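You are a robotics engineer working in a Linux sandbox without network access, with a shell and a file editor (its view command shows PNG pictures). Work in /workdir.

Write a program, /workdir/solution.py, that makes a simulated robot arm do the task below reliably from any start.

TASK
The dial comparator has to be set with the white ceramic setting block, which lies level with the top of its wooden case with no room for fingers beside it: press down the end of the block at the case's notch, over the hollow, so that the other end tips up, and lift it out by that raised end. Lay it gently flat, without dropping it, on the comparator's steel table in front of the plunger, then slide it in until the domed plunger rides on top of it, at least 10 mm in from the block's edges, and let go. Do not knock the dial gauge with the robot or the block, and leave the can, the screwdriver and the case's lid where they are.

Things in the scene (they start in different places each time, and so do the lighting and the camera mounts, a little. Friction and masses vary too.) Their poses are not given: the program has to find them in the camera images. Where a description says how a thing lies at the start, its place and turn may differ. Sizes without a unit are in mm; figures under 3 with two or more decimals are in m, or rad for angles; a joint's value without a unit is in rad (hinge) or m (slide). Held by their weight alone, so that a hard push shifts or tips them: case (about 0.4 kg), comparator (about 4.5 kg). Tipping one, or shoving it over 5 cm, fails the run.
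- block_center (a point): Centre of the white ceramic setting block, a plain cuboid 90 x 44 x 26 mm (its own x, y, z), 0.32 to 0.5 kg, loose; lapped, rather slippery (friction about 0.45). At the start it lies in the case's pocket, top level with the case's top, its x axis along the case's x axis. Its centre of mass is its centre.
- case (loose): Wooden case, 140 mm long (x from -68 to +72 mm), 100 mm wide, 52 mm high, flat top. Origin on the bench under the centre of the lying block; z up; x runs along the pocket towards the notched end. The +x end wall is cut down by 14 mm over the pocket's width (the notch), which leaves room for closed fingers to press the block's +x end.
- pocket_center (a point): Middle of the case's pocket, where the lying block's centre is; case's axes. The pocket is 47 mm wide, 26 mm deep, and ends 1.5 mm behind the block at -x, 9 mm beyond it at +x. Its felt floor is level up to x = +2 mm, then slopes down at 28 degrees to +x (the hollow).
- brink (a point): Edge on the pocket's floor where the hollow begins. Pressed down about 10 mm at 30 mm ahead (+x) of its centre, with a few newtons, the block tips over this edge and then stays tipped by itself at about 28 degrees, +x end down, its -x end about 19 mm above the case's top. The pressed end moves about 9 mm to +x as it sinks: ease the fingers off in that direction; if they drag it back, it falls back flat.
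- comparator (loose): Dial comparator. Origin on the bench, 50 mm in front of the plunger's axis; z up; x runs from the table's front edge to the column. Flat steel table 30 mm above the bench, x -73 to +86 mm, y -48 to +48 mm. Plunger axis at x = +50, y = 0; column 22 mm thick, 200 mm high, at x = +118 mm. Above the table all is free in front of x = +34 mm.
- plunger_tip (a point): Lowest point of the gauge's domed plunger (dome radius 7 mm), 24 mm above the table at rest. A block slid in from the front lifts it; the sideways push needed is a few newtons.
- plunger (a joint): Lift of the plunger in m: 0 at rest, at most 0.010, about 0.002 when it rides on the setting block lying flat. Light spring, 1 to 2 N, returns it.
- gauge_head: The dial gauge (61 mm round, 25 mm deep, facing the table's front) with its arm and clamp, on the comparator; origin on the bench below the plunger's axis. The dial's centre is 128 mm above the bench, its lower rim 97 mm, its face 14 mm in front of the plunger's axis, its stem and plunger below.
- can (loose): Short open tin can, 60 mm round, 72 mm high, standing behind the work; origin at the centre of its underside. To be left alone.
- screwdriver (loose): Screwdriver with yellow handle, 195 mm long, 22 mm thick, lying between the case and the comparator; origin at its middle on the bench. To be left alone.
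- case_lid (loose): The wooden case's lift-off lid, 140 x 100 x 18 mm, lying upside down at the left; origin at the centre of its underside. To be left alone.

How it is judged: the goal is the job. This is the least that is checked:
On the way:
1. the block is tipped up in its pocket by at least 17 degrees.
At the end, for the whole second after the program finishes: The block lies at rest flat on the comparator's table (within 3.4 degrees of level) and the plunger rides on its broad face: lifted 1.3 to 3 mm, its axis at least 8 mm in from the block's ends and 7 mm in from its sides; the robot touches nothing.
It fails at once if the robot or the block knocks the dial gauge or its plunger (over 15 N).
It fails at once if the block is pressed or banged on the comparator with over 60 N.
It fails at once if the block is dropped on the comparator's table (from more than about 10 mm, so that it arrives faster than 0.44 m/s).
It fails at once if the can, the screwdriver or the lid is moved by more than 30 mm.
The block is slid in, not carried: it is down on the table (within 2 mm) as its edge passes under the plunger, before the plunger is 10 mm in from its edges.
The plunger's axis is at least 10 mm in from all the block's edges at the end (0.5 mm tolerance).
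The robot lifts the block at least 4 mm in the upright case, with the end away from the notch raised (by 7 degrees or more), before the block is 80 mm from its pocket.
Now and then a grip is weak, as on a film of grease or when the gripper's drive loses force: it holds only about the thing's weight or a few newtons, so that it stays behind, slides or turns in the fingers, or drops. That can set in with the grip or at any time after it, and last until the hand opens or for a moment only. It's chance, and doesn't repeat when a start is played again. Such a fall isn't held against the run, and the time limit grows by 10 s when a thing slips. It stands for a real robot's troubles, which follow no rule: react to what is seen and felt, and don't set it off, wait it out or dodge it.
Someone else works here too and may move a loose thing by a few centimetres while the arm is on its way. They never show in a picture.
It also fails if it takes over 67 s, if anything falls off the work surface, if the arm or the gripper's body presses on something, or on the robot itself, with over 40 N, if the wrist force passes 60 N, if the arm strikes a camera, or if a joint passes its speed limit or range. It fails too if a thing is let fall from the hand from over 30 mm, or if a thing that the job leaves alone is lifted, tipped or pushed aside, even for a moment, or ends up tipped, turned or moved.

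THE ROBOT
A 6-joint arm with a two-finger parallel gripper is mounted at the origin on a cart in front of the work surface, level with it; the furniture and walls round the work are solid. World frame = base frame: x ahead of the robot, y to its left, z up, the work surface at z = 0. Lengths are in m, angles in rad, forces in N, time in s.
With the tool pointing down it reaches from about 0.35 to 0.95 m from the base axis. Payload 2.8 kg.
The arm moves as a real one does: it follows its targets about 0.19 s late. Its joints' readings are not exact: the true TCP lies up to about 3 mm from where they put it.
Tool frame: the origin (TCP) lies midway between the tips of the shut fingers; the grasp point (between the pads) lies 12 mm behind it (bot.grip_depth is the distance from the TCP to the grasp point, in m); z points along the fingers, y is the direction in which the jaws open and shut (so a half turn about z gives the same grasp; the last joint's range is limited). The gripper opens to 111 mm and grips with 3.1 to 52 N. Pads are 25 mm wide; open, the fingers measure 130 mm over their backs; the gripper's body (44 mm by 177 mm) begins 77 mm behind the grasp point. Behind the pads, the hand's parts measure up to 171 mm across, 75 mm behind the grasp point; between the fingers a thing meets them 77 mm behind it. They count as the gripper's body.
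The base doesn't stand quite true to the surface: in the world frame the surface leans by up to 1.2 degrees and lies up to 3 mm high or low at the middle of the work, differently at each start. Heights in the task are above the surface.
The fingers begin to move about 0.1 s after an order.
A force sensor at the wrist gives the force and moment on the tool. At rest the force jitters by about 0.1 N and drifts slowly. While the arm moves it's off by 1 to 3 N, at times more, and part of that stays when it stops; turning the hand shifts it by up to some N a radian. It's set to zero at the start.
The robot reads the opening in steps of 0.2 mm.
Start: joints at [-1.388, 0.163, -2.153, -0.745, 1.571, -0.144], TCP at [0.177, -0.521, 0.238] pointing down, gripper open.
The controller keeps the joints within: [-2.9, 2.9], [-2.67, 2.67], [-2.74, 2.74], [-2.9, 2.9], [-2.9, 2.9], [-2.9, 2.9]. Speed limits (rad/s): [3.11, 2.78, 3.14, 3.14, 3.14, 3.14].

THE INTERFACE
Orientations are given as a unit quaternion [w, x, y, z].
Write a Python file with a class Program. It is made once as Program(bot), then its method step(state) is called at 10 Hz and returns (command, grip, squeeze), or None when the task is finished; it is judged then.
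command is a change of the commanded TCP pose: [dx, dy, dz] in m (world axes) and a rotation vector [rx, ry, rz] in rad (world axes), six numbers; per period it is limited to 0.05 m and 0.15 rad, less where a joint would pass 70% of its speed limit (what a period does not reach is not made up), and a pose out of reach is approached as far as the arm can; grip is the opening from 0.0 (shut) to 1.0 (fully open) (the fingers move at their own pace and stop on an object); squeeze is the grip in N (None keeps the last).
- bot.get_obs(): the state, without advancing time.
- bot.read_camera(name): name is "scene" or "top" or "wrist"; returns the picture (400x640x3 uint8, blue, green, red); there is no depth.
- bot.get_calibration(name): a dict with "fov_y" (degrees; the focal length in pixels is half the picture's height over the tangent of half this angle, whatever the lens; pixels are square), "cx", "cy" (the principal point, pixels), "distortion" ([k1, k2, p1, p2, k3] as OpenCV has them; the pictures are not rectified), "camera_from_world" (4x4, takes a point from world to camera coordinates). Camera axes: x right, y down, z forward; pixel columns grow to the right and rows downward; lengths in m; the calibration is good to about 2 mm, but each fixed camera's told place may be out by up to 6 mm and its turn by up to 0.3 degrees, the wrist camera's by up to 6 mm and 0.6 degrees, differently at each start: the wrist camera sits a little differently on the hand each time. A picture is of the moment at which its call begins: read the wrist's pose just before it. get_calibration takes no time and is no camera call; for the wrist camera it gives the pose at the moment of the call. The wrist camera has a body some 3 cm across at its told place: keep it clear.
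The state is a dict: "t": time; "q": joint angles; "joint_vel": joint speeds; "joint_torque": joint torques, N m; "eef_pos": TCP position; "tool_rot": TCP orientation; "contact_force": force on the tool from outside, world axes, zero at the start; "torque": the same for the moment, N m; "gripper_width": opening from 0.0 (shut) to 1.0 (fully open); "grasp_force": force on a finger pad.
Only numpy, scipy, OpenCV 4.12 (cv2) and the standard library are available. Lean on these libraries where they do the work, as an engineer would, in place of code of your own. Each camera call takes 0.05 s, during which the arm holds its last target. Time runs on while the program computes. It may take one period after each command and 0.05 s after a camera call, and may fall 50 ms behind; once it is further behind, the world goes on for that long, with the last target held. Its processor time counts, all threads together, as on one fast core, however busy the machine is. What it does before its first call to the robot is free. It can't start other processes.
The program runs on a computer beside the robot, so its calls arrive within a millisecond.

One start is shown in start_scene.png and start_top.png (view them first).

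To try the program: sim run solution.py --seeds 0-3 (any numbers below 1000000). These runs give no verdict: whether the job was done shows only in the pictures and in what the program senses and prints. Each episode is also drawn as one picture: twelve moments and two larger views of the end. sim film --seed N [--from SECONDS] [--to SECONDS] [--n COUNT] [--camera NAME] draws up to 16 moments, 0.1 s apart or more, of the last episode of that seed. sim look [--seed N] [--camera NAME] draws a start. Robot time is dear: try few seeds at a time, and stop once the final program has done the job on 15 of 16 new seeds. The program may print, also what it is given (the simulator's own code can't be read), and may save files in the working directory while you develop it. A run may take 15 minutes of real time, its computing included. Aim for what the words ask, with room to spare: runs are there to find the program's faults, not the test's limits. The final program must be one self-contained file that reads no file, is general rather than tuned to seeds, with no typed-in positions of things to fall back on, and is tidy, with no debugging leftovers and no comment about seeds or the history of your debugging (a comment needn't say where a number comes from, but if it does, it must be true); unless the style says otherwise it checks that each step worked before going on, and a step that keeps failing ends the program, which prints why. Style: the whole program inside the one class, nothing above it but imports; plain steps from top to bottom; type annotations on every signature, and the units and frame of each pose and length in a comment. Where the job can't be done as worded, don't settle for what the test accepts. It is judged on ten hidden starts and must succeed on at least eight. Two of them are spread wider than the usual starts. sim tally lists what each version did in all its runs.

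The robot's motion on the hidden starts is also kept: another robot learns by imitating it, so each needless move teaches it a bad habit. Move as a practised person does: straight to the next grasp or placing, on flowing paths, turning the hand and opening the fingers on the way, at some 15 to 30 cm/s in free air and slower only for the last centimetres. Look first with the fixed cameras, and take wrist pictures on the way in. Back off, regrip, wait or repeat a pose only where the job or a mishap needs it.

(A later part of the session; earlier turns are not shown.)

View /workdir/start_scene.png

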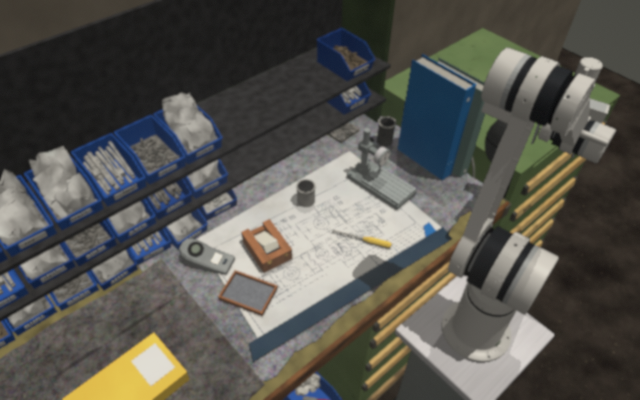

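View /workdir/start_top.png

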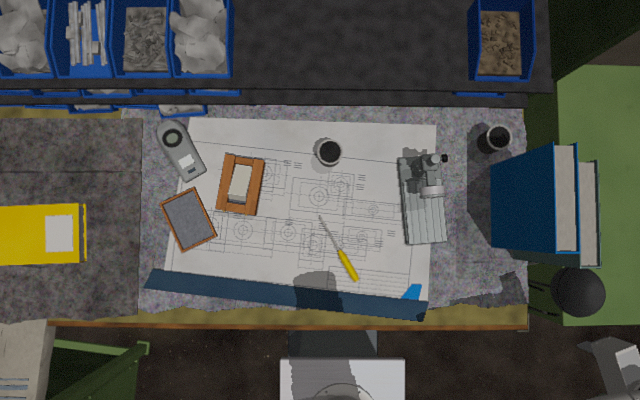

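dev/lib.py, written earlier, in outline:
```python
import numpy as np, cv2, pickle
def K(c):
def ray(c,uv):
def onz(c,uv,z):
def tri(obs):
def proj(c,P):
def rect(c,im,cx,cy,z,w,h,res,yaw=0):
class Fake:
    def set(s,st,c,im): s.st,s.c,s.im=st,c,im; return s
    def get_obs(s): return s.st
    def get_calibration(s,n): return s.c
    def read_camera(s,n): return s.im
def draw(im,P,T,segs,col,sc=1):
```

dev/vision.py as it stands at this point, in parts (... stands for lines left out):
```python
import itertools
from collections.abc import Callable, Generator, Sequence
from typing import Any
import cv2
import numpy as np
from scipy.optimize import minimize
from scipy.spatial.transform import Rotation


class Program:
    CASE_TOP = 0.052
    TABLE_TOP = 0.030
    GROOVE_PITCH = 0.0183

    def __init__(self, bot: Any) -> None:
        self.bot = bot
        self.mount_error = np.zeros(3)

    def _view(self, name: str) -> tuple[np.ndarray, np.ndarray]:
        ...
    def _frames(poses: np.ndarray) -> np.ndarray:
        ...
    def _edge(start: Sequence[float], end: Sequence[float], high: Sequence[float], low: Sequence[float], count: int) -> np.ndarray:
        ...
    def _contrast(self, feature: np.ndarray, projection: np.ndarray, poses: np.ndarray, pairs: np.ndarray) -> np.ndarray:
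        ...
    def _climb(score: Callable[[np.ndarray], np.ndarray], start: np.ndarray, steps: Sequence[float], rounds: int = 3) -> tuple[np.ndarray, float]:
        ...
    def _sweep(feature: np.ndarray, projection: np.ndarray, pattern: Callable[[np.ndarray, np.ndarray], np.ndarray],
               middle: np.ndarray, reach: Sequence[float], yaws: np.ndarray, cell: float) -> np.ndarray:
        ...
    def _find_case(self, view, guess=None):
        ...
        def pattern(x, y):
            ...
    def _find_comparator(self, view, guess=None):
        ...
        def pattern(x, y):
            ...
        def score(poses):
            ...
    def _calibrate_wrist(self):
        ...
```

```bash
cd /workdir; sed -i 's/GROOVE_PITCH = 0.0183/GROOVE_PITCH = 0.018/' dev/vision.py
cat > dev/logwrap.py <<'E'


import pickle as _pk, os as _os, time as _tm
class _Bot:
    def __init__(s,b): s.b=b; s.pics=[]; s.grip_depth=b.grip_depth
    def get_obs(s): return s.b.get_obs()
    def get_calibration(s,n): return s.b.get_calibration(n)
    def read_camera(s,n):
        st=s.b.get_obs(); c=s.b.get_calibration(n); im=s.b.read_camera(n); s.pics.append((n,st,c,im)); return im
_P=Program
class Program(_P):
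    def __init__(s,bot): s._log=[]; super().__init__(_Bot(bot))
    def step(s,st):
        c=None
        try:
            c=super().step(st); s._log.append((st,s.target.copy(),s.opening,s.squeeze)); return c
        finally:
            if c is None or len(s._log)%40==0:
                if not hasattr(s,'_k'):
                    s._k=0
                    while _os.path.exists(f'/workdir/data/r{s._k}.pkl'): s._k+=1
                    print('log',s._k)
                _pk.dump((s._log,s.bot.pics),open(f'/workdir/data/r{s._k}.pkl','wb'))
E
cat > dev/exp1.txt <<'E'

    target=None
    def step(self, state):
        self.state = state
        if self.target is None:
            r=Rotation.from_quat(state["tool_rot"], scalar_first=True).as_euler("ZYX")
            self.target=np.r_[state["eef_pos"],r[0],r[1]]; self.velocity=np.zeros(5); self.opening=.111; self.squeeze=52.; self.g=self._job()
        return next(self.g,None)
    def _order(self,pose):
        a,b=[Rotation.from_euler("ZYX",[*p[3:],np.pi]) for p in (self.target,pose)]
        c=np.r_[pose[:3]-self.target[:3],(b*a.inv()).as_rotvec()]
        self.velocity=(pose-self.target)/.1; self.target=np.array(pose)
        return c,self.opening/.111,self.squeeze
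    def _move(self,way,speed,exit=(0,0,0)):
        from scipy.interpolate import CubicHermiteSpline,PchipInterpolator
        pts=np.array([self.target,*way]); d=np.diff(pts,axis=0)
        L=np.maximum(np.linalg.norm(d[:,:3],axis=1),np.linalg.norm(d[:,3:],axis=1)*speed/1.0)+1e-4
        v=np.full(len(pts),speed); v[0]=np.linalg.norm(self.velocity[:3]); v[-1]=np.linalg.norm(exit)
        t=np.r_[0,np.cumsum(L/((v[:-1]+v[1:]+speed)/3))]; n=max(2,round(t[-1]/.1)); t*=n*.1/t[-1]
        s=PchipInterpolator(t,pts).derivative()(t); s[0]=self.velocity; s[-1]=[*exit,0,0]
        for p in CubicHermiteSpline(t,pts,s)(np.arange(1,n+1)*.1): yield self._order(p)
    def _at(self,f,x,y,z,pitch=0): return np.r_[(self._frames(f)@[x,y,z,1])[:3],f[3],pitch]
    def _hold(self,n):
        for _ in range(n): yield self._order(self.target)
    def _job(self):
        v=self._view('top'); case,_=self._find_case(v); comp,_=self._find_comparator(v); print(self._calibrate_wrist(),self.mount_error,case,comp)
        self.opening=.066
        yield from self._move([[.32,-.27,.238,-.6,0],self._at(case,-.04,0,.16)],.3,(0,0,-.1))
        case,q=self._find_case(self._view('wrist'),case);print(case,q)
        yield from self._move([self._at(case,-.021,0,.082)],.12,(0,0,-.05))
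        case,q=self._find_case(self._view('wrist'),case);print(case,q)
        yield from self._move([self._at(case,-.021,0,.058)],.06)
        yield from self._hold(3)
        print(self._find_case(self._view('wrist'),case))
        f0=self.state['contact_force'][2]
        for _ in range(25):
            if self.state['contact_force'][2]-f0>6: break
            yield self._order(self.target-[0,0,.0007,0,0])
        print('touch',self.state['t'],self.state['eef_pos'],case[2]+.052)
        yield from self._hold(4)
        p=self.target.copy(); p[2]=self.state['eef_pos'][2]+.0015
        yield self._order(p)
        yield from self._hold(2)
        self.opening=0
        yield from self._hold(8)
        self._view('wrist')
        g=self.target.copy()
        yield from self._move([g+[0,0,.075,0,0]],.12)
        yield from self._hold(3)
        self._view('wrist');self._view('top')
        lean=-.26
        yield from self._move([self._at(comp,-.075,.13*np.sign(case[1]-comp[1]),.13,lean/2)],.25,(0,-.15*np.sign(case[1]-comp[1]),0))
        print(self._find_comparator(self._view('wrist'),comp),self.parts)
        yield from self._move([self._at(comp,-.07,0,.12,lean)],.2,(0,0,-.05))
        comp,q=self._find_comparator(self._view('wrist'),comp);print(comp,q,self.parts)
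        yield from self._move([self._at(comp,-.055,0,.085,lean)],.08)
        yield from self._hold(3)
        print(self._find_comparator(self._view('wrist'),comp),self.parts)
        f0=self.state['contact_force'][2]
        for i in range(50):
            if self.state['contact_force'][2]-f0>22: break
            yield self._order(self.target-[0,0,.0012,0,0])
        yield from self._hold(3)
        self._view('wrist')
        while self.state['contact_force'][2]-f0>12:
            yield self._order(self.target+[0,0,.0003,0,0])
        for i in range(25):
            if i%8==0:self._view('wrist')
            yield self._order(self.target+[.002*np.cos(comp[3]),.002*np.sin(comp[3]),np.clip((self.state['contact_force'][2]-f0-7)*.00003,-.0004,.0004),0,0])
        yield from self._hold(3)
        self._view('wrist')
        self.opening=.066
        yield from self._hold(5)
        yield from self._move([self._at(comp,-.05,0,.11,lean)],.12)
        yield from self._hold(3)
        self._view('wrist')
E
cat dev/vision.py dev/exp1.txt dev/logwrap.py > dev/run.py; sim run dev/run.py --seeds 0-0
cat > dev/show.py <<'E'
from lib import *
import sys
log,p=pickle.load(open(f'data/r{sys.argv[1]}.pkl','rb'))
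a,b=(float(x) for x in sys.argv[2:4]) if len(sys.argv)>3 else (0,99)
for st,t,o,s in log:
    if a<=st['t']<=b: print('%.2f'%st['t'],(st['eef_pos']*1e3).round(1),'cmd',(t[:3]*1e3).round(1),'%.2f'%t[4],'F',st['contact_force'].round(1),'M',st['torque'].round(2),'w %.1f g %.1f'%(st['gripper_width']*111,st['grasp_force']),st['q'][1:4].round(2))
im=[cv2.putText(x[3].copy(),'%d %.2f'%(i,x[1]['t']),(5,390),0,.7,(0,255,255),2) for i,x in enumerate(p)]
im+=[im[0]*0]*(-len(im)%3)
cv2.imwrite('m.png',np.vstack([np.hstack(im[i:i+3]) for i in range(0,len(im),3)]))
E
python3 dev/show.py 0 4.5 99
```

View /workdir/m.png

```text
seed 0: ran (26.87 s, 0.07 s of it while the program computed)
  peaks (forces smoothed over 0.04 s; joint_speed as a share of its limit): {'wrist_N': 42.95, 'joint_speed': 0.24}
  printed:
    0.087641142308712 [ 0.0026375 -0.0011     0.0037   ] [ 0.5815      0.217375    0.         -0.34591935] [ 0.51650023 -0.13006112  0.          0.02264012]
    [ 0.5769      0.214825   -0.00313333 -0.33991935] 0.6235530376434326
    log 0
    [ 0.5763      0.214325   -0.00233333 -0.33591935] 0.5702937245368958
    (array([ 0.57595   ,  0.214375  , -0.0016    , -0.33658601]), 0.562702476978302)
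    touch 6.2167 [0.55699373 0.22088432 0.05593102] 0.049666666666666665
    (array([ 0.50950175, -0.13117129, -0.0015    ,  0.02754671]), 1.0137072321027518) [[0.77902263 0.01343889 0.         0.7374857 ]]
    [ 0.49101356 -0.13198831 -0.0045      0.02764012] 0.7667907472699881 [[ 0.19774616  0.5846092   0.         -0.05188207]]
    (array([ 0.51003037, -0.13195432, -0.003     ,  0.02764012]), 1.1697488725185394) [[0.48977333 0.40249923 0.         0.92492104]]
seed 0 drawn, picture: /workdir/pics/film_3_0.png
1 run
4.52 [549.7 232.5 128.9] cmd [554.2 225.4 100.2] 0.00 F [-0.3  0.  -0.7] M [-0.01  0.02  0.  ] w 66.1 g 0.0 [ 0.49 -2.13 -1.05]
4.62 [551.5 232.5 118.8] cmd [555.7 223.6  91.8] 0.00 F [-0.7 -0.2 -0.1] M [0.02 0.03 0.01] w 66.1 g 0.0 [ 0.52 -2.13 -1.08]
4.72 [553.9 230.2 109.3] cmd [556.7 222.3  84.7] 0.00 F [-0.9 -0.5  0.2] M [ 0.02  0.01 -0.  ] w 66.1 g 0.0 [ 0.55 -2.13 -1.11]
4.82 [555.7 227.  100.2] cmd [557.1 221.8  78.9] 0.00 F [-0.3 -0.3 -0.5] M [-0.    0.   -0.01] w 66.1 g 0.0 [ 0.57 -2.13 -1.13]
4.92 [556.4 224.2  91.5] cmd [557.3 221.4  73.1] 0.00 F [-0.  -0.   0.2] M [-0.02  0.01 -0.  ] w 66.1 g 0.0 [ 0.59 -2.13 -1.15]
5.07 [557.  222.   81.8] cmd [557.3 221.2  67.7] 0.00 F [-0.2 -0.7 -1.2] M [-0.02  0.01  0.  ] w 66.1 g 0.0 [ 0.62 -2.13 -1.18]
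5.17 [557.6 221.6  77.9] cmd [557.1 221.2  62.9] 0.00 F [-1.2 -1.4 -0.6] M [ 0.    0.03 -0.  ] w 66.1 g 0.0 [ 0.63 -2.13 -1.19]
5.27 [557.9 221.3  73.3] cmd [556.8 221.2  59.1] 0.00 F [ 0.2 -1.1  0.2] M [-0.01  0.01  0.  ] w 66.1 g 0.0 [ 0.64 -2.13 -1.2 ]
5.37 [557.5 221.   67.8] cmd [556.6 221.2  56.6] 0.00 F [-0.6  0.   0.2] M [0.   0.03 0.01] w 66.1 g 0.0 [ 0.65 -2.13 -1.22]
5.47 [556.9 220.9  62.6] cmd [556.5 221.2  55.7] 0.00 F [-1.  -0.2  0. ] M [-0.    0.01  0.01] w 66.1 g 0.0 [ 0.67 -2.13 -1.23]
5.57 [556.6 220.7  59. ] cmd [556.5 221.2  55.7] 0.00 F [-0.9 -0.5  0.3] M [-0.01  0.01 -0.01] w 66.1 g 0.0 [ 0.67 -2.13 -1.24]
5.67 [556.5 220.7  57.1] cmd [556.5 221.2  55.7] 0.00 F [-0.3 -0.   0.3] M [0. 0. 0.] w 66.1 g 0.0 [ 0.68 -2.13 -1.24]
5.77 [556.6 220.7  56.6] cmd [556.5 221.2  55.7] 0.00 F [-0.3 -0.2 -0.2] M [0.   0.01 0.02] w 66.1 g 0.0 [ 0.68 -2.14 -1.25]
5.87 [556.8 220.7  56.7] cmd [556.5 221.2  55. ] 0.00 F [-0.4 -0.1  0.1] M [-0.01  0.03  0.  ] w 66.1 g 0.0 [ 0.68 -2.14 -1.25]
6.02 [556.9 220.8  56.8] cmd [556.5 221.2  54.3] 0.00 F [-0.5  0.2 -0.1] M [-0.02  0.01  0.01] w 66.1 g 0.0 [ 0.68 -2.13 -1.25]
6.12 [557.  220.8  56.6] cmd [556.5 221.2  53.6] 0.00 F [-0.5  0.1 -0.1] M [-0.01 -0.01  0.  ] w 66.1 g 0.0 [ 0.68 -2.13 -1.25]
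6.22 [557.  220.9  55.9] cmd [556.5 221.2  53.6] 0.00 F [-10.8  -4.   15.3] M [-0.14  1.9   0.31] w 65.9 g 7.8 [ 0.68 -2.14 -1.25]
6.32 [557.4 221.   55.9] cmd [556.5 221.2  53.6] 0.00 F [-12.1  -3.3  18.9] M [0.1  2.18 0.35] w 65.9 g 9.5 [ 0.69 -2.13 -1.25]
6.42 [557.5 221.1  55.8] cmd [556.5 221.2  53.6] 0.00 F [-13.1  -2.9  20.6] M [0.16 2.37 0.39] w 65.9 g 10.5 [ 0.69 -2.14 -1.26]
6.52 [557.6 221.1  55.9] cmd [556.5 221.2  53.6] 0.00 F [-13.2  -3.1  20.9] M [0.18 2.4  0.39] w 65.9 g 10.5 [ 0.69 -2.13 -1.26]
6.62 [557.6 221.1  55.8] cmd [556.5 221.2  57.3] 0.00 F [-13.1  -2.8  20.9] M [0.16 2.39 0.39] w 65.9 g 10.5 [ 0.69 -2.14 -1.26]
6.72 [557.6 221.1  55.8] cmd [556.5 221.2  57.3] 0.00 F [-13.3  -3.1  20.9] M [0.18 2.38 0.4 ] w 65.9 g 10.5 [ 0.69 -2.13 -1.26]
6.82 [557.6 221.1  55.8] cmd [556.5 221.2  57.3] 0.00 F [-12.9  -2.9  20.8] M [0.18 2.4  0.38] w 65.9 g 10.5 [ 0.69 -2.14 -1.26]
6.92 [557.6 221.1  55.9] cmd [556.5 221.2  57.3] 0.00 F [-13.2  -3.1  20.8] M [0.18 2.37 0.39] w 65.9 g 10.5 [ 0.69 -2.13 -1.26]
7.02 [557.6 221.1  55.8] cmd [556.5 221.2  57.3] 0.00 F [-13.1  -2.9  20.9] M [0.18 2.4  0.38] w 65.9 g 10.5 [ 0.69 -2.14 -1.26]
7.12 [557.7 221.3  55.9] cmd [556.5 221.2  57.3] 0.00 F [1.5 6.9 9.1] M [ 1.76 -0.43  0.02] w 58.4 g 4.5 [ 0.69 -2.13 -1.26]
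7.22 [557.7 221.   55.9] cmd [556.5 221.2  57.3] 0.00 F [-5.4 -5.9 17.8] M [-1.12  0.86 -0.07] w 46.9 g 15.5 [ 0.69 -2.13 -1.26]
7.32 [558.  219.9  55.9] cmd [556.5 221.2  57.3] 0.00 F [-3.9 -5.  11.6] M [-0.51  0.67  0.15] w 43.6 g 62.3 [ 0.69 -2.13 -1.26]
7.42 [558.  219.9  56. ] cmd [556.5 221.2  57.3] 0.00 F [-4.  -4.9 11.4] M [-0.53  0.69  0.13] w 43.6 g 62.3 [ 0.69 -2.13 -1.26]
7.52 [558. 220.  56.] cmd [556.5 221.2  57.3] 0.00 F [-3.8 -5.  11.6] M [-0.52  0.67  0.12] w 43.6 g 62.3 [ 0.69 -2.13 -1.26]
7.62 [557.9 219.9  55.9] cmd [556.5 221.2  57.3] 0.00 F [-3.9 -4.9 11.7] M [-0.52  0.68  0.14] w 43.6 g 62.3 [ 0.69 -2.14 -1.26]
7.72 [558. 220.  56.] cmd [556.5 221.2  57.9] 0.00 F [-3.6 -4.9 11.6] M [-0.53  0.67  0.13] w 43.6 g 62.3 [ 0.69 -2.13 -1.26]
7.87 [558.  219.9  56. ] cmd [556.5 221.2  59.6] 0.00 F [-3.8 -5.  11.5] M [-0.51  0.68  0.13] w 43.6 g 62.3 [ 0.69 -2.13 -1.26]
7.97 [557.9 220.   56. ] cmd [556.5 221.2  62.3] 0.00 F [-1.1 -4.3  8.7] M [-0.43  0.12  0.12] w 43.6 g 60.7 [ 0.69 -2.13 -1.26]
8.07 [557.3 219.8  56.1] cmd [556.5 221.2  65.9] 0.00 F [ 3.1  1.3 -0.2] M [ 0.25 -0.79 -0.03] w 43.8 g 52.3 [ 0.68 -2.13 -1.25]
8.17 [556.1 219.7  57.4] cmd [556.5 221.2  70.2] 0.00 F [-0.8  0.1 -4.1] M [ 0.07  0.1  -0.01] w 43.8 g 52.0 [ 0.68 -2.14 -1.24]
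8.27 [555.6 219.9  61.2] cmd [556.5 221.2  75. ] 0.00 F [-0.4  0.1 -4.3] M [0.04 0.15 0.02] w 43.8 g 52.0 [ 0.67 -2.14 -1.23]
8.37 [556.1 220.2  66.5] cmd [556.5 221.2  80.4] 0.00 F [-0.9 -1.1 -4.2] M [0.04 0.11 0.  ] w 43.8 g 52.0 [ 0.65 -2.14 -1.22]
8.47 [556.2 220.4  71.6] cmd [556.5 221.2  86. ] 0.00 F [-1.2 -0.2 -4. ] M [0.04 0.1  0.01] w 43.8 g 52.0 [ 0.64 -2.14 -1.21]
8.57 [556.  220.3  76.6] cmd [556.5 221.2  91.9] 0.00 F [ 0.  -0.1 -4.7] M [ 0.05  0.11 -0.01] w 43.8 g 52.0 [ 0.63 -2.14 -1.19]
8.67 [555.6 220.3  81.7] cmd [556.5 221.2  97.8] 0.00 F [-0.5 -0.8 -4.8] M [0.05 0.12 0.01] w 43.8 g 52.0 [ 0.61 -2.14 -1.18]
8.77 [555.1 220.2  87.1] cmd [556.5 221.2 103.6] 0.00 F [ 0.8  0.1 -4.4] M [0.03 0.1  0.  ] w 43.8 g 52.0 [ 0.6  -2.14 -1.16]
8.87 [554.5 220.   92.5] cmd [556.5 221.2 109.3] 0.00 F [-1.1  0.1 -4.8] M [0.06 0.12 0.01] w 43.8 g 52.0 [ 0.58 -2.14 -1.15]
8.97 [554.1 220.   98. ] cmd [556.5 221.2 114.6] 0.00 F [-1.5 -1.4 -3.2] M [ 0.01  0.16 -0.01] w 43.8 g 52.0 [ 0.57 -2.14 -1.13]
9.07 [555.2 220.2 104.5] cmd [556.5 221.2 119.5] 0.00 F [-1.3 -0.7 -3.8] M [0.04 0.12 0.01] w 43.8 g 52.0 [ 0.55 -2.13 -1.11]
9.17 [555.9 220.4 110.6] cmd [556.5 221.2 123.7] 0.00 F [-0.2 -0.1 -4.2] M [0.05 0.11 0.01] w 43.8 g 52.0 [ 0.54 -2.13 -1.1 ]
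9.27 [556.2 220.5 116. ] cmd [556.5 221.2 127.3] 0.00 F [ 0.2 -0.1 -3.8] M [ 0.04  0.12 -0.01] w 43.8 g 52.0 [ 0.53 -2.13 -1.08]
9.37 [556.4 220.6 120.8] cmd [556.5 221.2 130. ] 0.00 F [-0.2  0.1 -4.1] M [ 0.06  0.1  -0.02] w 43.8 g 52.0 [ 0.51 -2.12 -1.07]
9.47 [556.6 220.6 125. ] cmd [556.5 221.2 131.7] 0.00 F [-0.4 -0.6 -3.7] M [0.04 0.11 0.  ] w 43.8 g 52.0 [ 0.5  -2.12 -1.06]
9.57 [556.6 220.6 128.3] cmd [556.5 221.2 132.3] 0.00 F [-0.2 -0.3 -3.8] M [0.03 0.12 0.01] w 43.8 g 52.0 [ 0.5  -2.12 -1.05]
9.67 [556.7 220.6 130.7] cmd [556.5 221.2 132.3] 0.00 F [-0.7 -0.6 -3.4] M [0.03 0.12 0.01] w 43.8 g 52.0 [ 0.49 -2.12 -1.04]
9.77 [556.7 220.6 132.1] cmd [556.5 221.2 132.3] 0.00 F [-0.8 -0.  -3.8] M [0.01 0.13 0.  ] w 43.8 g 52.0 [ 0.49 -2.12 -1.04]
9.87 [556.6 220.6 132.6] cmd [556.5 221.2 132.3] 0.00 F [-0.6 -0.3 -4.1] M [0.04 0.14 0.  ] w 43.8 g 52.0 [ 0.49 -2.12 -1.03]
9.97 [556.5 220.6 132.5] cmd [555.5 220.2 132.3] -0.00 F [-0.8 -0.3 -4.2] M [0.03 0.12 0.  ] w 43.8 g 52.0 [ 0.49 -2.12 -1.03]
10.17 [556.5 220.6 132.5] cmd [552.8 217.2 132.2] -0.00 F [-0.8 -0.2 -3.8] M [ 0.04  0.12 -0.  ] w 43.8 g 52.0 [ 0.49 -2.12 -1.03]
10.27 [556.6 220.6 132.9] cmd [548.6 212.3 132.2] -0.01 F [-0.9 -0.3 -4.4] M [ 0.02  0.13 -0.  ] w 43.8 g 52.0 [ 0.49 -2.12 -1.03]
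10.37 [556.  220.4 134. ] cmd [543.  205.7 132. ] -0.01 F [-0.1 -0.4 -4.5] M [0.05 0.08 0.01] w 43.8 g 52.0 [ 0.48 -2.12 -1.03]
10.47 [552.1 217.7 133.7] cmd [536.3 197.6 131.9] -0.02 F [ 0.6  1.2 -4. ] M [0.08 0.09 0.01] w 43.8 g 52.0 [ 0.48 -2.14 -1.05]
10.57 [546.8 211.6 133. ] cmd [528.6 188.  131.8] -0.03 F [-0.3 -0.5 -3.7] M [0.05 0.13 0.01] w 43.8 g 52.0 [ 0.47 -2.16 -1.07]
10.67 [541.1 203.8 132.8] cmd [520.3 177.2 131.6] -0.04 F [ 0.8 -0.7 -2.3] M [0.06 0.13 0.  ] w 43.8 g 52.0 [ 0.46 -2.19 -1.1 ]
10.77 [534.2 195.  132.6] cmd [511.4 165.2 131.4] -0.05 F [-1.6 -0.7 -3.1] M [0.06 0.13 0.  ] w 43.8 g 52.0 [ 0.45 -2.22 -1.13]
10.87 [526.6 185.3 132.5] cmd [502.2 152.2 131.2] -0.06 F [-1.7 -0.9 -4.1] M [0.08 0.16 0.02] w 43.8 g 52.0 [ 0.44 -2.26 -1.16]
10.97 [518.3 174.2 132.4] cmd [492.9 138.3 131.1] -0.07 F [ 0.2  0.7 -4.4] M [0.06 0.17 0.02] w 43.8 g 52.0 [ 0.43 -2.3  -1.2 ]
11.07 [509.6 162.1 132.3] cmd [483.7 123.8 130.9] -0.08 F [ 0.6  0.2 -4.9] M [0.06 0.21 0.03] w 43.8 g 52.0 [ 0.42 -2.34 -1.24]
11.17 [500.5 149.  132.1] cmd [474.8 108.6 130.7] -0.09 F [-2.5  1.2 -4.6] M [0.06 0.21 0.02] w 43.8 g 52.0 [ 0.41 -2.39 -1.28]
11.27 [491.4 134.9 132. ] cmd [466.4  93.  130.5] -0.10 F [-1.2  0.1 -3. ] M [0.05 0.24 0.01] w 43.8 g 52.0 [ 0.4  -2.43 -1.33]
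11.37 [482.5 119.8 131.8] cmd [458.8  77.1 130.4] -0.11 F [-1.  -0.7 -4.1] M [0.05 0.25 0.01] w 43.8 g 52.0 [ 0.39 -2.48 -1.38]
11.47 [473.9 104.1 131.6] cmd [452.1  61.1 130.3] -0.12 F [-0.8 -0.7 -6.1] M [0.01 0.3  0.02] w 43.8 g 52.0 [ 0.39 -2.52 -1.43]
11.57 [465.7  88.6 131.5] cmd [446.5  45.  130.2] -0.12 F [-1.5  0.4 -4.1] M [0.02 0.29 0.02] w 43.8 g 52.0 [ 0.38 -2.56 -1.47]
11.67 [458.4  72.7 131.3] cmd [442.2  29.1 130.1] -0.13 F [-0.8 -1.2 -3.1] M [ 0.01  0.32 -0.  ] w 43.8 g 52.0 [ 0.38 -2.59 -1.51]
11.77 [452.   56.8 131.6] cmd [439.5  13.5 130. ] -0.13 F [-1.1 -1.3 -3.7] M [0.01 0.32 0.01] w 43.8 g 52.0 [ 0.38 -2.62 -1.55]
11.87 [447.1  40.8 132.2] cmd [438.6  -1.8 130. ] -0.13 F [-2.5 -0.7 -3.8] M [0.   0.35 0.01] w 43.8 g 52.0 [ 0.38 -2.65 -1.58]
11.97 [443.5  24.9 132.9] cmd [438.  -17.8 130.2] -0.13 F [-0.4 -0.6 -4.8] M [0.01 0.35 0.02] w 43.8 g 52.0 [ 0.38 -2.66 -1.61]
12.12 [440.6   3.8 133.2] cmd [438.2 -34.8 130.5] -0.14 F [-0.3 -0.6 -3.7] M [-0.01  0.37 -0.  ] w 43.8 g 52.0 [ 0.38 -2.68 -1.62]
12.22 [440.1  -8.3 134.2] cmd [438.9 -52.3 131. ] -0.16 F [-0.6 -0.4 -3.4] M [0.06 0.37 0.02] w 43.8 g 52.0 [ 0.38 -2.68 -1.63]
12.32 [440.4 -23.3 135.8] cmd [440.  -69.5 131.3] -0.18 F [-0.1  0.7 -4.3] M [0.03 0.37 0.02] w 43.8 g 52.0 [ 0.39 -2.68 -1.65]
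12.42 [440.9 -39.9 136.5] cmd [441.4 -85.8 131.2] -0.20 F [-2.3  2.  -3.9] M [0.01 0.39 0.02] w 43.8 g 52.0 [ 0.4  -2.69 -1.67]
12.52 [441.5 -57.  136.7] cmd [ 442.8 -100.6  130.7] -0.22 F [-1.1  1.9 -4.3] M [0.01 0.41 0.01] w 43.8 g 52.0 [ 0.41 -2.69 -1.7 ]
12.62 [442.5 -73.9 136.7] cmd [ 444.2 -113.2  129.5] -0.23 F [-1.3  0.6 -2.7] M [-0.03  0.41 -0.  ] w 43.8 g 52.0 [ 0.43 -2.69 -1.73]
12.72 [443.1 -89.5 136.1] cmd [ 445.4 -123.   127.4] -0.25 F [-1.4 -1.2 -4.3] M [-0.03  0.44  0.01] w 43.8 g 52.0 [ 0.45 -2.69 -1.76]
12.82 [ 443.3 -103.2  134.8] cmd [ 446.2 -129.4  124.3] -0.26 F [-1.3 -0.9 -4.4] M [-0.06  0.44 -0.  ] w 43.8 g 52.0 [ 0.48 -2.69 -1.8 ]
12.92 [ 443.1 -114.4  132.6] cmd [ 446.5 -131.6  120. ] -0.26 F [-0.7 -1.  -4.5] M [-0.06  0.49 -0.01] w 43.8 g 52.0 [ 0.5  -2.69 -1.83]
13.02 [ 442.7 -122.7  129.5] cmd [ 446.5 -133.5  115.4] -0.26 F [ 0.1 -1.7 -4.3] M [-0.07  0.49 -0.01] w 43.8 g 52.0 [ 0.53 -2.69 -1.86]
13.17 [ 444.1 -129.7  124.2] cmd [ 445.8 -134.7  110.4] -0.26 F [-0.9 -0.2 -3.5] M [-0.02  0.53  0.  ] w 43.8 g 52.0 [ 0.57 -2.68 -1.9 ]
13.27 [ 445.5 -132.1  120.6] cmd [ 444.7 -135.4  105.1] -0.27 F [-1.3  0.5 -4.1] M [-0.03  0.51  0.01] w 43.8 g 52.0 [ 0.59 -2.68 -1.93]
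13.37 [ 445.9 -133.7  115.9] cmd [ 443.3 -135.6   99.9] -0.27 F [-0.4  0.2 -4.2] M [-0.    0.51 -0.  ] w 43.8 g 52.0 [ 0.62 -2.68 -1.96]
13.47 [ 445.3 -134.9  110. ] cmd [ 441.7 -135.4   94.8] -0.26 F [-1.4  0.3 -3.4] M [-0.02  0.53 -0.01] w 43.8 g 52.0 [ 0.65 -2.68 -1.98]
13.57 [ 444.6 -135.8  104.5] cmd [ 440.  -135.    90.2] -0.26 F [-1.1  0.3 -4.3] M [-0.02  0.51  0.02] w 43.8 g 52.0 [ 0.68 -2.68 -2.02]
13.67 [ 444.  -136.4   99.5] cmd [ 438.5 -134.5   86.3] -0.26 F [-0.4 -0.2 -4.1] M [-0.01  0.51  0.  ] w 43.8 g 52.0 [ 0.71 -2.68 -2.04]
13.77 [ 443.4 -136.8   94.9] cmd [ 437.2 -134.    83.2] -0.26 F [-0.8 -0.2 -3. ] M [-0.01  0.52 -0.01] w 43.8 g 52.0 [ 0.73 -2.68 -2.07]
13.87 [ 441.9 -136.5   90.6] cmd [ 436.4 -133.7   81.2] -0.26 F [-1.2 -0.2 -3.6] M [-0.    0.52  0.  ] w 43.8 g 52.0 [ 0.76 -2.68 -2.1 ]
13.97 [ 439.5 -135.5   86.5] cmd [ 436.  -133.5   80.5] -0.26 F [-1.7 -0.1 -3. ] M [-0.01  0.56  0.02] w 43.8 g 52.0 [ 0.78 -2.69 -2.12]
14.07 [ 437.8 -134.6   83.5] cmd [ 436.  -133.5   80.5] -0.26 F [-0.6  0.7 -3.5] M [0.   0.55 0.01] w 43.8 g 52.0 [ 0.79 -2.69 -2.13]
14.17 [ 436.9 -134.1   81.9] cmd [ 436.  -133.5   80.5] -0.26 F [-0.7  0.4 -3.7] M [-0.02  0.54  0.02] w 43.8 g 52.0 [ 0.8  -2.69 -2.14]
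14.27 [ 436.6 -133.9   81.4] cmd [ 436.  -133.5   80.5] -0.26 F [-1.  -0.4 -3.8] M [-0.03  0.54  0.02] w 43.8 g 52.0 [ 0.8  -2.69 -2.15]
14.37 [ 436.6 -133.9   81.6] cmd [ 436.  -133.5   79.3] -0.26 F [-0.8 -0.1 -3.8] M [-0.03  0.53 -0.  ] w 43.8 g 52.0 [ 0.8  -2.69 -2.15]
14.52 [ 436.6 -134.    81.8] cmd [ 436.  -133.5   78.1] -0.26 F [-0.7 -0.  -3.7] M [-0.03  0.49 -0.  ] w 43.8 g 52.0 [ 0.8  -2.69 -2.15]
14.62 [ 436.5 -133.9   81.2] cmd [ 436.  -133.5   76.9] -0.26 F [-0.6 -0.5 -3.7] M [-0.01  0.51  0.02] w 43.8 g 52.0 [ 0.81 -2.69 -2.15]
14.72 [ 436.  -133.6   79.7] cmd [ 436.  -133.5   75.7] -0.26 F [-0.6 -0.5 -3.9] M [-0.02  0.52 -0.01] w 43.8 g 52.0 [ 0.81 -2.69 -2.15]
14.82 [ 435.5 -133.3   78.1] cmd [ 436.  -133.5   74.5] -0.26 F [-0.8  0.  -3.6] M [-0.02  0.51  0.01] w 43.8 g 52.0 [ 0.82 -2.69 -2.16]
14.92 [ 435.1 -133.1   76.7] cmd [ 436.  -133.5   73.3] -0.26 F [-0.5 -0.7 -4.3] M [-0.03  0.51  0.01] w 43.8 g 52.0 [ 0.83 -2.69 -2.16]
15.02 [ 434.8 -132.9   75.5] cmd [ 436.  -133.5   72.1] -0.26 F [-1.  -0.5 -4.3] M [-0.01  0.52  0.01] w 43.8 g 52.0 [ 0.83 -2.69 -2.17]
15.12 [ 434.5 -132.7   74.2] cmd [ 436.  -133.5   70.9] -0.26 F [-0.7 -0.1 -3.7] M [-0.02  0.52 -0.  ] w 43.8 g 52.0 [ 0.84 -2.69 -2.18]
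15.22 [ 434.4 -132.7   73. ] cmd [ 436.  -133.5   69.7] -0.26 F [-0.7 -0.1 -4. ] M [-0.01  0.53  0.03] w 43.8 g 52.0 [ 0.84 -2.69 -2.18]
15.32 [ 435.3 -133.2   72.1] cmd [ 436.  -133.5   68.5] -0.26 F [-0.7 -0.4 -4. ] M [-0.03  0.5   0.  ] w 43.8 g 52.0 [ 0.85 -2.69 -2.19]
15.42 [ 435.7 -133.4   71.1] cmd [ 436.  -133.5   67.3] -0.26 F [-1.1 -0.5 -3.6] M [-0.01  0.53  0.01] w 43.8 g 52.0 [ 0.86 -2.69 -2.19]
15.52 [ 435.8 -133.7   69.9] cmd [ 436.  -133.5   66.1] -0.26 F [-1.2 -0.4 -3.9] M [-0.02  0.53  0.02] w 43.8 g 52.0 [ 0.86 -2.68 -2.2 ]
15.62 [ 435.9 -133.8   68.7] cmd [ 436.  -133.5   64.9] -0.26 F [ 0.2 -0.4 -3.6] M [-0.01  0.52 -0.01] w 43.8 g 52.0 [ 0.87 -2.68 -2.2 ]
15.72 [ 436.  -133.8   67.6] cmd [ 436.  -133.5   63.7] -0.26 F [-0.   0.1 -3.6] M [0.02 0.53 0.01] w 43.8 g 52.0 [ 0.87 -2.68 -2.21]
15.82 [ 436.1 -133.9   66.4] cmd [ 436.  -133.5   62.5] -0.26 F [-0.5 -0.1 -3.9] M [-0.01  0.52  0.01] w 43.8 g 52.0 [ 0.88 -2.68 -2.21]
15.92 [ 436.1 -133.9   65.2] cmd [ 436.  -133.5   61.3] -0.26 F [-0.4  0.1 -4.3] M [-0.    0.52  0.01] w 43.8 g 52.0 [ 0.89 -2.68 -2.22]
16.02 [ 436.1 -133.9   64. ] cmd [ 436.  -133.5   60.1] -0.26 F [-0.9 -0.  -3.9] M [-0.    0.51  0.  ] w 43.8 g 52.0 [ 0.89 -2.68 -2.22]
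16.12 [ 436.1 -133.9   62.8] cmd [ 436.  -133.5   58.9] -0.26 F [-0.3  0.1 -3.8] M [-0.02  0.51  0.03] w 43.8 g 52.0 [ 0.9  -2.68 -2.23]
16.22 [ 436.1 -134.    61.6] cmd [ 436.  -133.5   57.7] -0.26 F [-0.6 -0.2 -3.9] M [-0.01  0.53  0.02] w 43.8 g 52.0 [ 0.9  -2.68 -2.23]
16.32 [ 436.1 -133.9   60.4] cmd [ 436.  -133.5   56.5] -0.26 F [-1.3  0.1 -2.3] M [0.02 0.44 0.03] w 43.8 g 52.0 [ 0.91 -2.68 -2.23]
16.42 [ 436.4 -134.    59.6] cmd [ 436.  -133.5   55.3] -0.26 F [-2.6 -0.5  1.5] M [0.14 0.25 0.07] w 43.8 g 52.0 [ 0.91 -2.67 -2.24]
16.52 [ 436.6 -134.1   58.8] cmd [ 436.  -133.5   54.1] -0.26 F [-3.6  0.7  5.7] M [ 0.24 -0.    0.1 ] w 43.8 g 52.0 [ 0.92 -2.67 -2.25]
16.62 [ 436.7 -134.3   57.8] cmd [ 436.  -133.5   52.9] -0.26 F [-3.6 -0.8  5.4] M [ 0.01 -0.04 -0.02] w 43.8 g 52.0 [ 0.93 -2.67 -2.25]
16.72 [ 436.7 -134.2   56.5] cmd [ 436.  -133.5   51.7] -0.26 F [-3.7  0.1  5.4] M [ 0.04 -0.03 -0.01] w 43.8 g 52.0 [ 0.93 -2.67 -2.26]
16.82 [ 436.7 -134.3   55.3] cmd [ 436.  -133.5   50.5] -0.26 F [-3.2 -0.4  5.4] M [ 0.01 -0.02 -0.01] w 43.8 g 52.0 [ 0.94 -2.67 -2.26]
16.92 [ 436.7 -134.2   54.1] cmd [ 436.  -133.5   49.3] -0.26 F [-3.3 -0.8  5.1] M [ 0.01 -0.04 -0.02] w 43.8 g 52.0 [ 0.94 -2.67 -2.26]
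17.02 [ 436.7 -134.2   52.9] cmd [ 436.  -133.5   48.1] -0.26 F [-3.4 -0.8  5.3] M [ 0.02 -0.03 -0.03] w 43.8 g 52.0 [ 0.95 -2.67 -2.27]
17.12 [ 436.7 -134.2   51.7] cmd [ 436.  -133.5   46.9] -0.26 F [-3.2 -0.3  5.8] M [ 0.03 -0.03 -0.02] w 43.8 g 52.0 [ 0.95 -2.67 -2.27]
17.22 [ 436.6 -134.2   50.4] cmd [ 436.  -133.5   45.7] -0.26 F [-3.3 -0.6  4.7] M [ 0.04 -0.02 -0.03] w 43.8 g 52.0 [ 0.96 -2.66 -2.28]
17.32 [ 436.6 -134.2   49.2] cmd [ 436.  -133.5   44.5] -0.26 F [-3.4 -0.7  4.8] M [ 0.04 -0.01 -0.01] w 43.8 g 52.0 [ 0.97 -2.66 -2.28]
17.42 [ 436.5 -134.2   47.9] cmd [ 436.  -133.5   43.3] -0.26 F [-3.5 -1.1  4.1] M [-0.07 -0.03 -0.05] w 43.8 g 52.0 [ 0.97 -2.66 -2.29]
17.52 [ 436.4 -134.1   46.4] cmd [ 436.  -133.5   42.1] -0.26 F [-3.2 -0.8  4. ] M [-0.05 -0.03 -0.08] w 43.8 g 52.0 [ 0.98 -2.66 -2.29]
17.62 [ 436.3 -134.    45. ] cmd [ 436.  -133.5   40.9] -0.26 F [-3.2 -0.6  4. ] M [-0.04  0.01 -0.04] w 43.8 g 52.0 [ 0.98 -2.66 -2.29]
17.72 [ 436.2 -133.9   43.7] cmd [ 436.  -133.5   39.7] -0.26 F [-4.2 -0.2  4.3] M [-0.01 -0.01 -0.05] w 43.8 g 52.0 [ 0.99 -2.66 -2.3 ]
17.82 [ 436.2 -134.    42.5] cmd [ 436.  -133.5   38.5] -0.26 F [-6.6 -0.7 12.4] M [0.26 0.19 0.08] w 43.8 g 52.0 [ 0.99 -2.66 -2.3 ]
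17.92 [ 436.7 -134.1   42.5] cmd [ 436.  -133.5   38.5] -0.26 F [-9.2  3.6 22.6] M [1.21 0.27 0.42] w 43.8 g 52.1 [ 1.   -2.66 -2.31]
18.02 [ 437.1 -134.3   42.5] cmd [ 436.  -133.5   38.5] -0.26 F [-13.3   5.2  34. ] M [1.75 0.36 0.6 ] w 43.8 g 52.1 [ 1.   -2.65 -2.31]
18.12 [ 437.3 -134.4   42.4] cmd [ 436.  -133.5   38.5] -0.26 F [-14.5   5.9  39.8] M [1.93 0.46 0.63] w 43.8 g 52.2 [ 1.   -2.65 -2.32]
18.22 [ 437.4 -134.5   42.4] cmd [ 436.  -133.5   38.8] -0.26 F [-14.6   5.8  40.1] M [2.01 0.42 0.65] w 43.8 g 52.2 [ 1.01 -2.65 -2.32]
18.37 [ 437.5 -134.5   42.4] cmd [ 436.  -133.5   39.1] -0.26 F [-14.4   5.9  39.4] M [2.01 0.41 0.66] w 43.8 g 52.2 [ 1.01 -2.65 -2.32]
18.47 [ 437.5 -134.5   42.4] cmd [ 436.  -133.5   39.4] -0.26 F [-14.2   5.9  39.2] M [2.01 0.43 0.66] w 43.8 g 52.2 [ 1.01 -2.65 -2.32]
18.57 [ 437.5 -134.5   42.4] cmd [ 436.  -133.5   39.7] -0.26 F [-14.3   6.1  39.5] M [2.01 0.42 0.65] w 43.8 g 52.2 [ 1.01 -2.65 -2.32]
18.67 [ 437.5 -134.5   42.4] cmd [ 436.  -133.5   40. ] -0.26 F [-14.4   6.   39.4] M [2.01 0.42 0.67] w 43.8 g 52.2 [ 1.01 -2.65 -2.32]
18.77 [ 437.4 -134.5   42.4] cmd [ 436.  -133.5   40.3] -0.26 F [-14.4   6.   39.3] M [2.   0.43 0.67] w 43.8 g 52.2 [ 1.01 -2.65 -2.32]
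18.87 [ 437.4 -134.5   42.4] cmd [ 436.  -133.5   40.6] -0.26 F [-14.1   6.   39.5] M [2.   0.42 0.66] w 43.8 g 52.2 [ 1.01 -2.65 -2.32]
18.97 [ 437.5 -134.5   42.4] cmd [ 436.  -133.5   40.9] -0.26 F [-14.5   6.2  39.4] M [2.01 0.41 0.67] w 43.8 g 52.2 [ 1.01 -2.65 -2.32]
19.07 [ 437.5 -134.5   42.4] cmd [ 436.  -133.5   41.2] -0.26 F [-14.3   6.   39.4] M [2.01 0.42 0.68] w 43.8 g 52.2 [ 1.01 -2.65 -2.32]
19.17 [ 437.4 -134.5   42.4] cmd [ 436.  -133.5   41.5] -0.26 F [-13.8   6.3  38. ] M [2.02 0.46 0.66] w 43.8 g 52.2 [ 1.01 -2.65 -2.32]
19.27 [ 437.5 -134.5   42.5] cmd [ 436.  -133.5   41.8] -0.26 F [-7.2  5.2 25.1] M [ 1.64 -0.17  0.55] w 43.8 g 52.1 [ 1.   -2.65 -2.32]
19.37 [ 437.5 -134.5   42.5] cmd [ 436.  -133.5   42.1] -0.26 F [-4.7  4.5 21.2] M [ 1.47 -0.46  0.49] w 43.8 g 52.1 [ 1.   -2.65 -2.32]
19.47 [ 437.5 -134.5   42.5] cmd [ 436.  -133.5   42.4] -0.26 F [-2.   3.8 17.1] M [ 1.25 -0.77  0.4 ] w 43.8 g 52.1 [ 1.   -2.65 -2.32]
19.57 [ 437.5 -134.5   42.6] cmd [ 436.  -133.5   42.7] -0.26 F [ 0.9  3.1 13.4] M [ 1.04 -1.03  0.31] w 43.8 g 52.1 [ 1.   -2.65 -2.31]
19.67 [ 437.5 -134.5   42.6] cmd [ 436.  -133.5   43. ] -0.26 F [2.2 2.8 9.7] M [ 0.83 -1.16  0.19] w 43.8 g 52.0 [ 1.   -2.65 -2.31]
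19.77 [ 437.4 -134.5   42.6] cmd [ 438.  -133.5   43.1] -0.26 F [2.8 1.8 7.2] M [ 0.61 -1.07  0.12] w 43.8 g 52.0 [ 1.   -2.65 -2.31]
19.92 [ 437.3 -134.5   42.6] cmd [ 440.  -133.4   43.2] -0.26 F [2.5 0.5 5.2] M [ 0.31 -0.97  0.01] w 43.8 g 52.0 [ 1.   -2.65 -2.31]
20.02 [ 437.3 -134.5   42.6] cmd [ 442.  -133.3   43.3] -0.26 F [ 1.9 -0.4  6.7] M [ 0.09 -1.   -0.13] w 43.8 g 52.0 [ 1.   -2.65 -2.3 ]
20.12 [ 437.9 -134.9   42.5] cmd [ 444.  -133.3   43.5] -0.26 F [-4.9  2.3 10.5] M [0.81 0.07 0.31] w 43.8 g 52.0 [ 0.99 -2.65 -2.3 ]
20.22 [ 439.4 -135.8   42.5] cmd [ 446.  -133.2   43.6] -0.26 F [-4.5  1.8  8. ] M [0.65 0.05 0.27] w 43.8 g 52.0 [ 0.99 -2.65 -2.29]
20.32 [ 441.  -136.8   42.5] cmd [ 448.  -133.2   43.7] -0.26 F [-3.2  1.2  5.7] M [0.48 0.02 0.21] w 43.8 g 52.0 [ 0.98 -2.64 -2.28]
20.42 [ 442.8 -137.3   42.5] cmd [ 450.  -133.1   43.8] -0.26 F [-3.5  0.1  4.8] M [0.2  0.11 0.08] w 43.8 g 52.0 [ 0.98 -2.64 -2.27]
20.52 [ 444.7 -137.3   42.5] cmd [ 452.  -133.1   43.8] -0.26 F [-4.3 -1.   5.5] M [ 0.06  0.11 -0.  ] w 43.8 g 52.0 [ 0.97 -2.63 -2.26]
20.62 [ 446.8 -136.9   42.6] cmd [ 454.  -133.    43.8] -0.26 F [-2.8 -1.1  3.5] M [-0.07  0.08 -0.07] w 43.8 g 52.0 [ 0.97 -2.63 -2.25]
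20.77 [ 450.2 -135.2   43.3] cmd [ 456.  -133.    43.7] -0.26 F [-2.4 -0.8 -0. ] M [-0.1   0.22 -0.09] w 43.8 g 52.0 [ 0.96 -2.62 -2.23]
20.87 [ 452.2 -134.2   43.6] cmd [ 458.  -132.9   43.6] -0.26 F [-1.4 -0.6 -1.5] M [-0.05  0.35 -0.02] w 43.8 g 52.0 [ 0.95 -2.62 -2.22]
20.97 [ 454.2 -133.7   43.8] cmd [ 460.  -132.8   43.4] -0.26 F [-1.  -0.7 -2.6] M [-0.02  0.41 -0.01] w 43.8 g 52.0 [ 0.95 -2.61 -2.21]
21.07 [ 456.4 -133.4   43.9] cmd [ 462.  -132.8   43.3] -0.26 F [-1.  -0.5 -2.4] M [-0.    0.44  0.01] w 43.8 g 52.0 [ 0.95 -2.61 -2.21]
21.17 [ 458.4 -133.2   43.9] cmd [ 464.  -132.7   43.1] -0.26 F [-0.8 -0.2 -2.3] M [0.01 0.45 0.02] w 43.8 g 52.0 [ 0.94 -2.6  -2.2 ]
21.27 [ 460.5 -133.2   43.8] cmd [ 466.  -132.7   42.9] -0.26 F [-0.8  0.1 -2.1] M [0.02 0.43 0.01] w 43.8 g 52.0 [ 0.94 -2.59 -2.19]
21.37 [ 462.6 -133.1   43.8] cmd [ 468.  -132.6   42.8] -0.26 F [-1.5  0.  -1.8] M [0.01 0.42 0.02] w 43.8 g 52.0 [ 0.94 -2.59 -2.18]
21.47 [ 464.6 -133.1   43.7] cmd [ 470.  -132.6   42.6] -0.26 F [-1.5 -0.3 -2. ] M [0.04 0.4  0.02] w 43.8 g 52.0 [ 0.94 -2.58 -2.18]
21.62 [ 467.4 -133.1   43.6] cmd [ 472.  -132.5   42.5] -0.26 F [-1.4  0.2 -2. ] M [0.02 0.39 0.01] w 43.8 g 52.0 [ 0.93 -2.58 -2.17]
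21.72 [ 468.9 -133.    43.4] cmd [ 474.  -132.5   42.3] -0.26 F [-1.6 -0.1 -0.9] M [0.01 0.33 0.02] w 43.8 g 52.0 [ 0.93 -2.57 -2.16]
21.82 [ 470.7 -133.    43.2] cmd [ 476.  -132.4   42.2] -0.26 F [-1.1  0.3 -0.3] M [0.04 0.29 0.01] w 43.8 g 52.0 [ 0.93 -2.57 -2.15]
21.92 [ 472.7 -133.    43.1] cmd [ 478.  -132.3   42.2] -0.26 F [-2.   0.   1.1] M [0.03 0.28 0.03] w 43.8 g 52.0 [ 0.93 -2.56 -2.15]
22.02 [ 474.7 -132.9   43.1] cmd [ 480.  -132.3   42.1] -0.26 F [-2.1  0.1  0.3] M [0.04 0.25 0.01] w 43.8 g 52.0 [ 0.92 -2.56 -2.14]
22.12 [ 476.6 -132.9   42.9] cmd [ 482.  -132.2   42. ] -0.26 F [-4.  -0.6  1.4] M [0.07 0.52 0.03] w 43.8 g 52.0 [ 0.92 -2.55 -2.13]
22.22 [ 478.6 -132.8   42.8] cmd [ 484.  -132.2   42. ] -0.26 F [-3.6 -0.4  1.6] M [0.06 0.41 0.04] w 43.8 g 52.0 [ 0.92 -2.55 -2.13]
22.32 [ 480.6 -132.7   42.8] cmd [ 486.  -132.1   41.9] -0.26 F [-3.1  0.4  2.2] M [0.06 0.33 0.03] w 43.8 g 52.0 [ 0.92 -2.54 -2.12]
22.47 [ 483.4 -132.6   42.7] cmd [ 486.  -132.1   41.9] -0.26 F [-3.7 -0.   1.7] M [0.06 0.33 0.01] w 43.8 g 52.0 [ 0.92 -2.53 -2.11]
22.57 [ 484.8 -132.6   42.7] cmd [ 486.  -132.1   41.9] -0.26 F [-3.4 -0.4  2.6] M [0.05 0.28 0.02] w 43.8 g 52.0 [ 0.91 -2.53 -2.1 ]
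22.67 [ 485.8 -132.6   42.7] cmd [ 486.  -132.1   41.9] -0.26 F [-3.5 -0.6  2. ] M [0.06 0.3  0.02] w 43.8 g 52.0 [ 0.91 -2.53 -2.1 ]
22.77 [ 486.  -132.5   42.7] cmd [ 486.  -132.1   41.9] -0.26 F [-3.5 -0.5  2.4] M [0.05 0.28 0.02] w 43.8 g 52.0 [ 0.91 -2.53 -2.1 ]
22.92 [ 486.1 -132.5   42.6] cmd [ 486.  -132.1   41.9] -0.26 F [-3.6 -0.2  2.7] M [0.11 0.27 0.02] w 43.8 g 52.0 [ 0.91 -2.53 -2.1 ]
23.02 [ 486.1 -132.5   42.3] cmd [ 486.  -132.1   41.9] -0.26 F [-0.7 -0.1 -0. ] M [-0.02  0.2   0.01] w 51.3 g 0.0 [ 0.91 -2.53 -2.1 ]
23.12 [ 486.1 -132.5   42.4] cmd [ 486.  -132.1   41.9] -0.26 F [-0.5 -0.3 -0.2] M [-0.03  0.19 -0.01] w 62.3 g 0.0 [ 0.91 -2.53 -2.1 ]
23.22 [ 486.1 -132.4   42.3] cmd [ 486.  -132.1   41.9] -0.26 F [-0.6 -0.1 -0.3] M [ 0.    0.2  -0.01] w 65.7 g 0.0 [ 0.91 -2.53 -2.1 ]
23.32 [ 486.1 -132.5   42.4] cmd [ 485.7 -132.1   42.4] -0.26 F [-0.6 -0.2 -0.1] M [-0.    0.19 -0.01] w 65.9 g 0.0 [ 0.91 -2.53 -2.1 ]
23.42 [ 486.1 -132.5   42.4] cmd [ 484.6 -132.2   43.9] -0.26 F [-0.8 -0.2 -0.2] M [-0.01  0.2  -0.01] w 66.1 g 0.0 [ 0.91 -2.53 -2.1 ]
23.52 [ 486.2 -132.5   42.5] cmd [ 483.  -132.2   46.2] -0.26 F [-0.8  0.3 -0.4] M [-0.02  0.18 -0.  ] w 66.1 g 0.0 [ 0.91 -2.53 -2.1 ]
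23.62 [ 486.8 -132.8   43.8] cmd [ 480.9 -132.3   49.2] -0.26 F [-0.5 -0.3 -0.6] M [-0.01  0.23  0.01] w 66.1 g 0.0 [ 0.91 -2.53 -2.1 ]
23.72 [ 487.3 -133.1   46.3] cmd [ 478.3 -132.3   52.8] -0.26 F [-0.9 -0.3  0.4] M [-0.03  0.19  0.  ] w 66.1 g 0.0 [ 0.9  -2.53 -2.1 ]
23.82 [ 484.8 -131.8   48.3] cmd [ 475.4 -132.4   56.9] -0.26 F [ 0.4 -0.3 -0.4] M [-0.01  0.19 -0.  ] w 66.1 g 0.0 [ 0.9  -2.54 -2.09]
23.92 [ 481.9 -130.6   51.3] cmd [ 472.2 -132.5   61.5] -0.26 F [-0.1 -0.6 -0.9] M [0.01 0.19 0.01] w 66.1 g 0.0 [ 0.89 -2.55 -2.09]
24.02 [ 478.6 -131.3   54.9] cmd [ 468.8 -132.6   66.3] -0.26 F [-0.9  0.5 -0.9] M [-0.01  0.2   0.  ] w 66.1 g 0.0 [ 0.87 -2.56 -2.09]
24.12 [ 475.1 -132.3   59. ] cmd [ 465.3 -132.7   71.2] -0.26 F [-0.3  0.2 -0.5] M [-0.04  0.19 -0.01] w 66.1 g 0.0 [ 0.86 -2.57 -2.09]
24.22 [ 471.7 -132.8   63.5] cmd [ 461.8 -132.8   76.2] -0.26 F [0.1 0.1 0.5] M [-0.01  0.18  0.01] w 66.1 g 0.0 [ 0.84 -2.58 -2.08]
24.32 [ 468.1 -133.1   68.3] cmd [ 458.2 -132.9   81.2] -0.26 F [-0.9 -0.4  0.3] M [-0.01  0.2  -0.  ] w 66.1 g 0.0 [ 0.82 -2.6  -2.08]
24.42 [ 464.6 -133.2   73.2] cmd [ 454.9 -133.    86. ] -0.26 F [-0.6 -0.4  0.3] M [-0.03  0.2   0.01] w 66.1 g 0.0 [ 0.81 -2.61 -2.07]
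24.52 [ 461.1 -133.4   78.2] cmd [ 451.7 -133.1   90.5] -0.26 F [-1.1 -1.1  0.3] M [-0.    0.21  0.01] w 66.1 g 0.0 [ 0.79 -2.62 -2.06]
24.62 [ 457.6 -133.5   83.1] cmd [ 448.7 -133.2   94.6] -0.26 F [0.1 0.3 0.1] M [ 0.01  0.2  -0.  ] w 66.1 g 0.0 [ 0.77 -2.63 -2.06]
24.72 [ 454.3 -133.5   87.8] cmd [ 446.2 -133.2   98.2] -0.26 F [-1.9 -0.5 -0.6] M [-0.02  0.21  0.01] w 66.1 g 0.0 [ 0.75 -2.65 -2.05]
24.82 [ 451.3 -133.6   92.2] cmd [ 444.  -133.3  101.2] -0.26 F [-1.2 -0.2 -1. ] M [-0.01  0.21  0.  ] w 66.1 g 0.0 [ 0.73 -2.66 -2.04]
24.92 [ 448.5 -133.7   96.1] cmd [ 442.4 -133.3  103.5] -0.26 F [-0.4 -0.  -0.5] M [-0.02  0.2   0.  ] w 66.1 g 0.0 [ 0.71 -2.67 -2.03]
25.02 [ 446.1 -133.8   99.6] cmd [ 441.4 -133.4  105. ] -0.26 F [-0.7 -0.7 -0.4] M [-0.03  0.21  0.01] w 66.1 g 0.0 [ 0.7  -2.67 -2.02]
25.12 [ 444.1 -133.8  102.4] cmd [ 441.  -133.4  105.5] -0.26 F [-0.7 -0.4 -0.7] M [-0.02  0.19 -0.  ] w 66.1 g 0.0 [ 0.68 -2.68 -2.02]
25.22 [ 442.7 -133.8  104.4] cmd [ 441.  -133.4  105.5] -0.26 F [-0.3 -0.6  0.2] M [-0.01  0.2   0.02] w 66.1 g 0.0 [ 0.68 -2.68 -2.01]
25.32 [ 441.8 -133.9  105.6] cmd [ 441.  -133.4  105.5] -0.26 F [-0.7 -0.3 -0.2] M [-0.02  0.19  0.01] w 66.1 g 0.0 [ 0.67 -2.69 -2.01]
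25.42 [ 441.4 -133.8  105.9] cmd [ 441.  -133.4  105.5] -0.26 F [-0.4  0.1 -0.3] M [-0.03  0.18 -0.  ] w 66.1 g 0.0 [ 0.67 -2.69 -2.01]
25.52 [ 441.1 -133.7  105.8] cmd [ 441.  -133.4  105.5] -0.26 F [-0.4 -0.1 -0.5] M [-0.03  0.19 -0.  ] w 66.1 g 0.0 [ 0.67 -2.69 -2.01]
```

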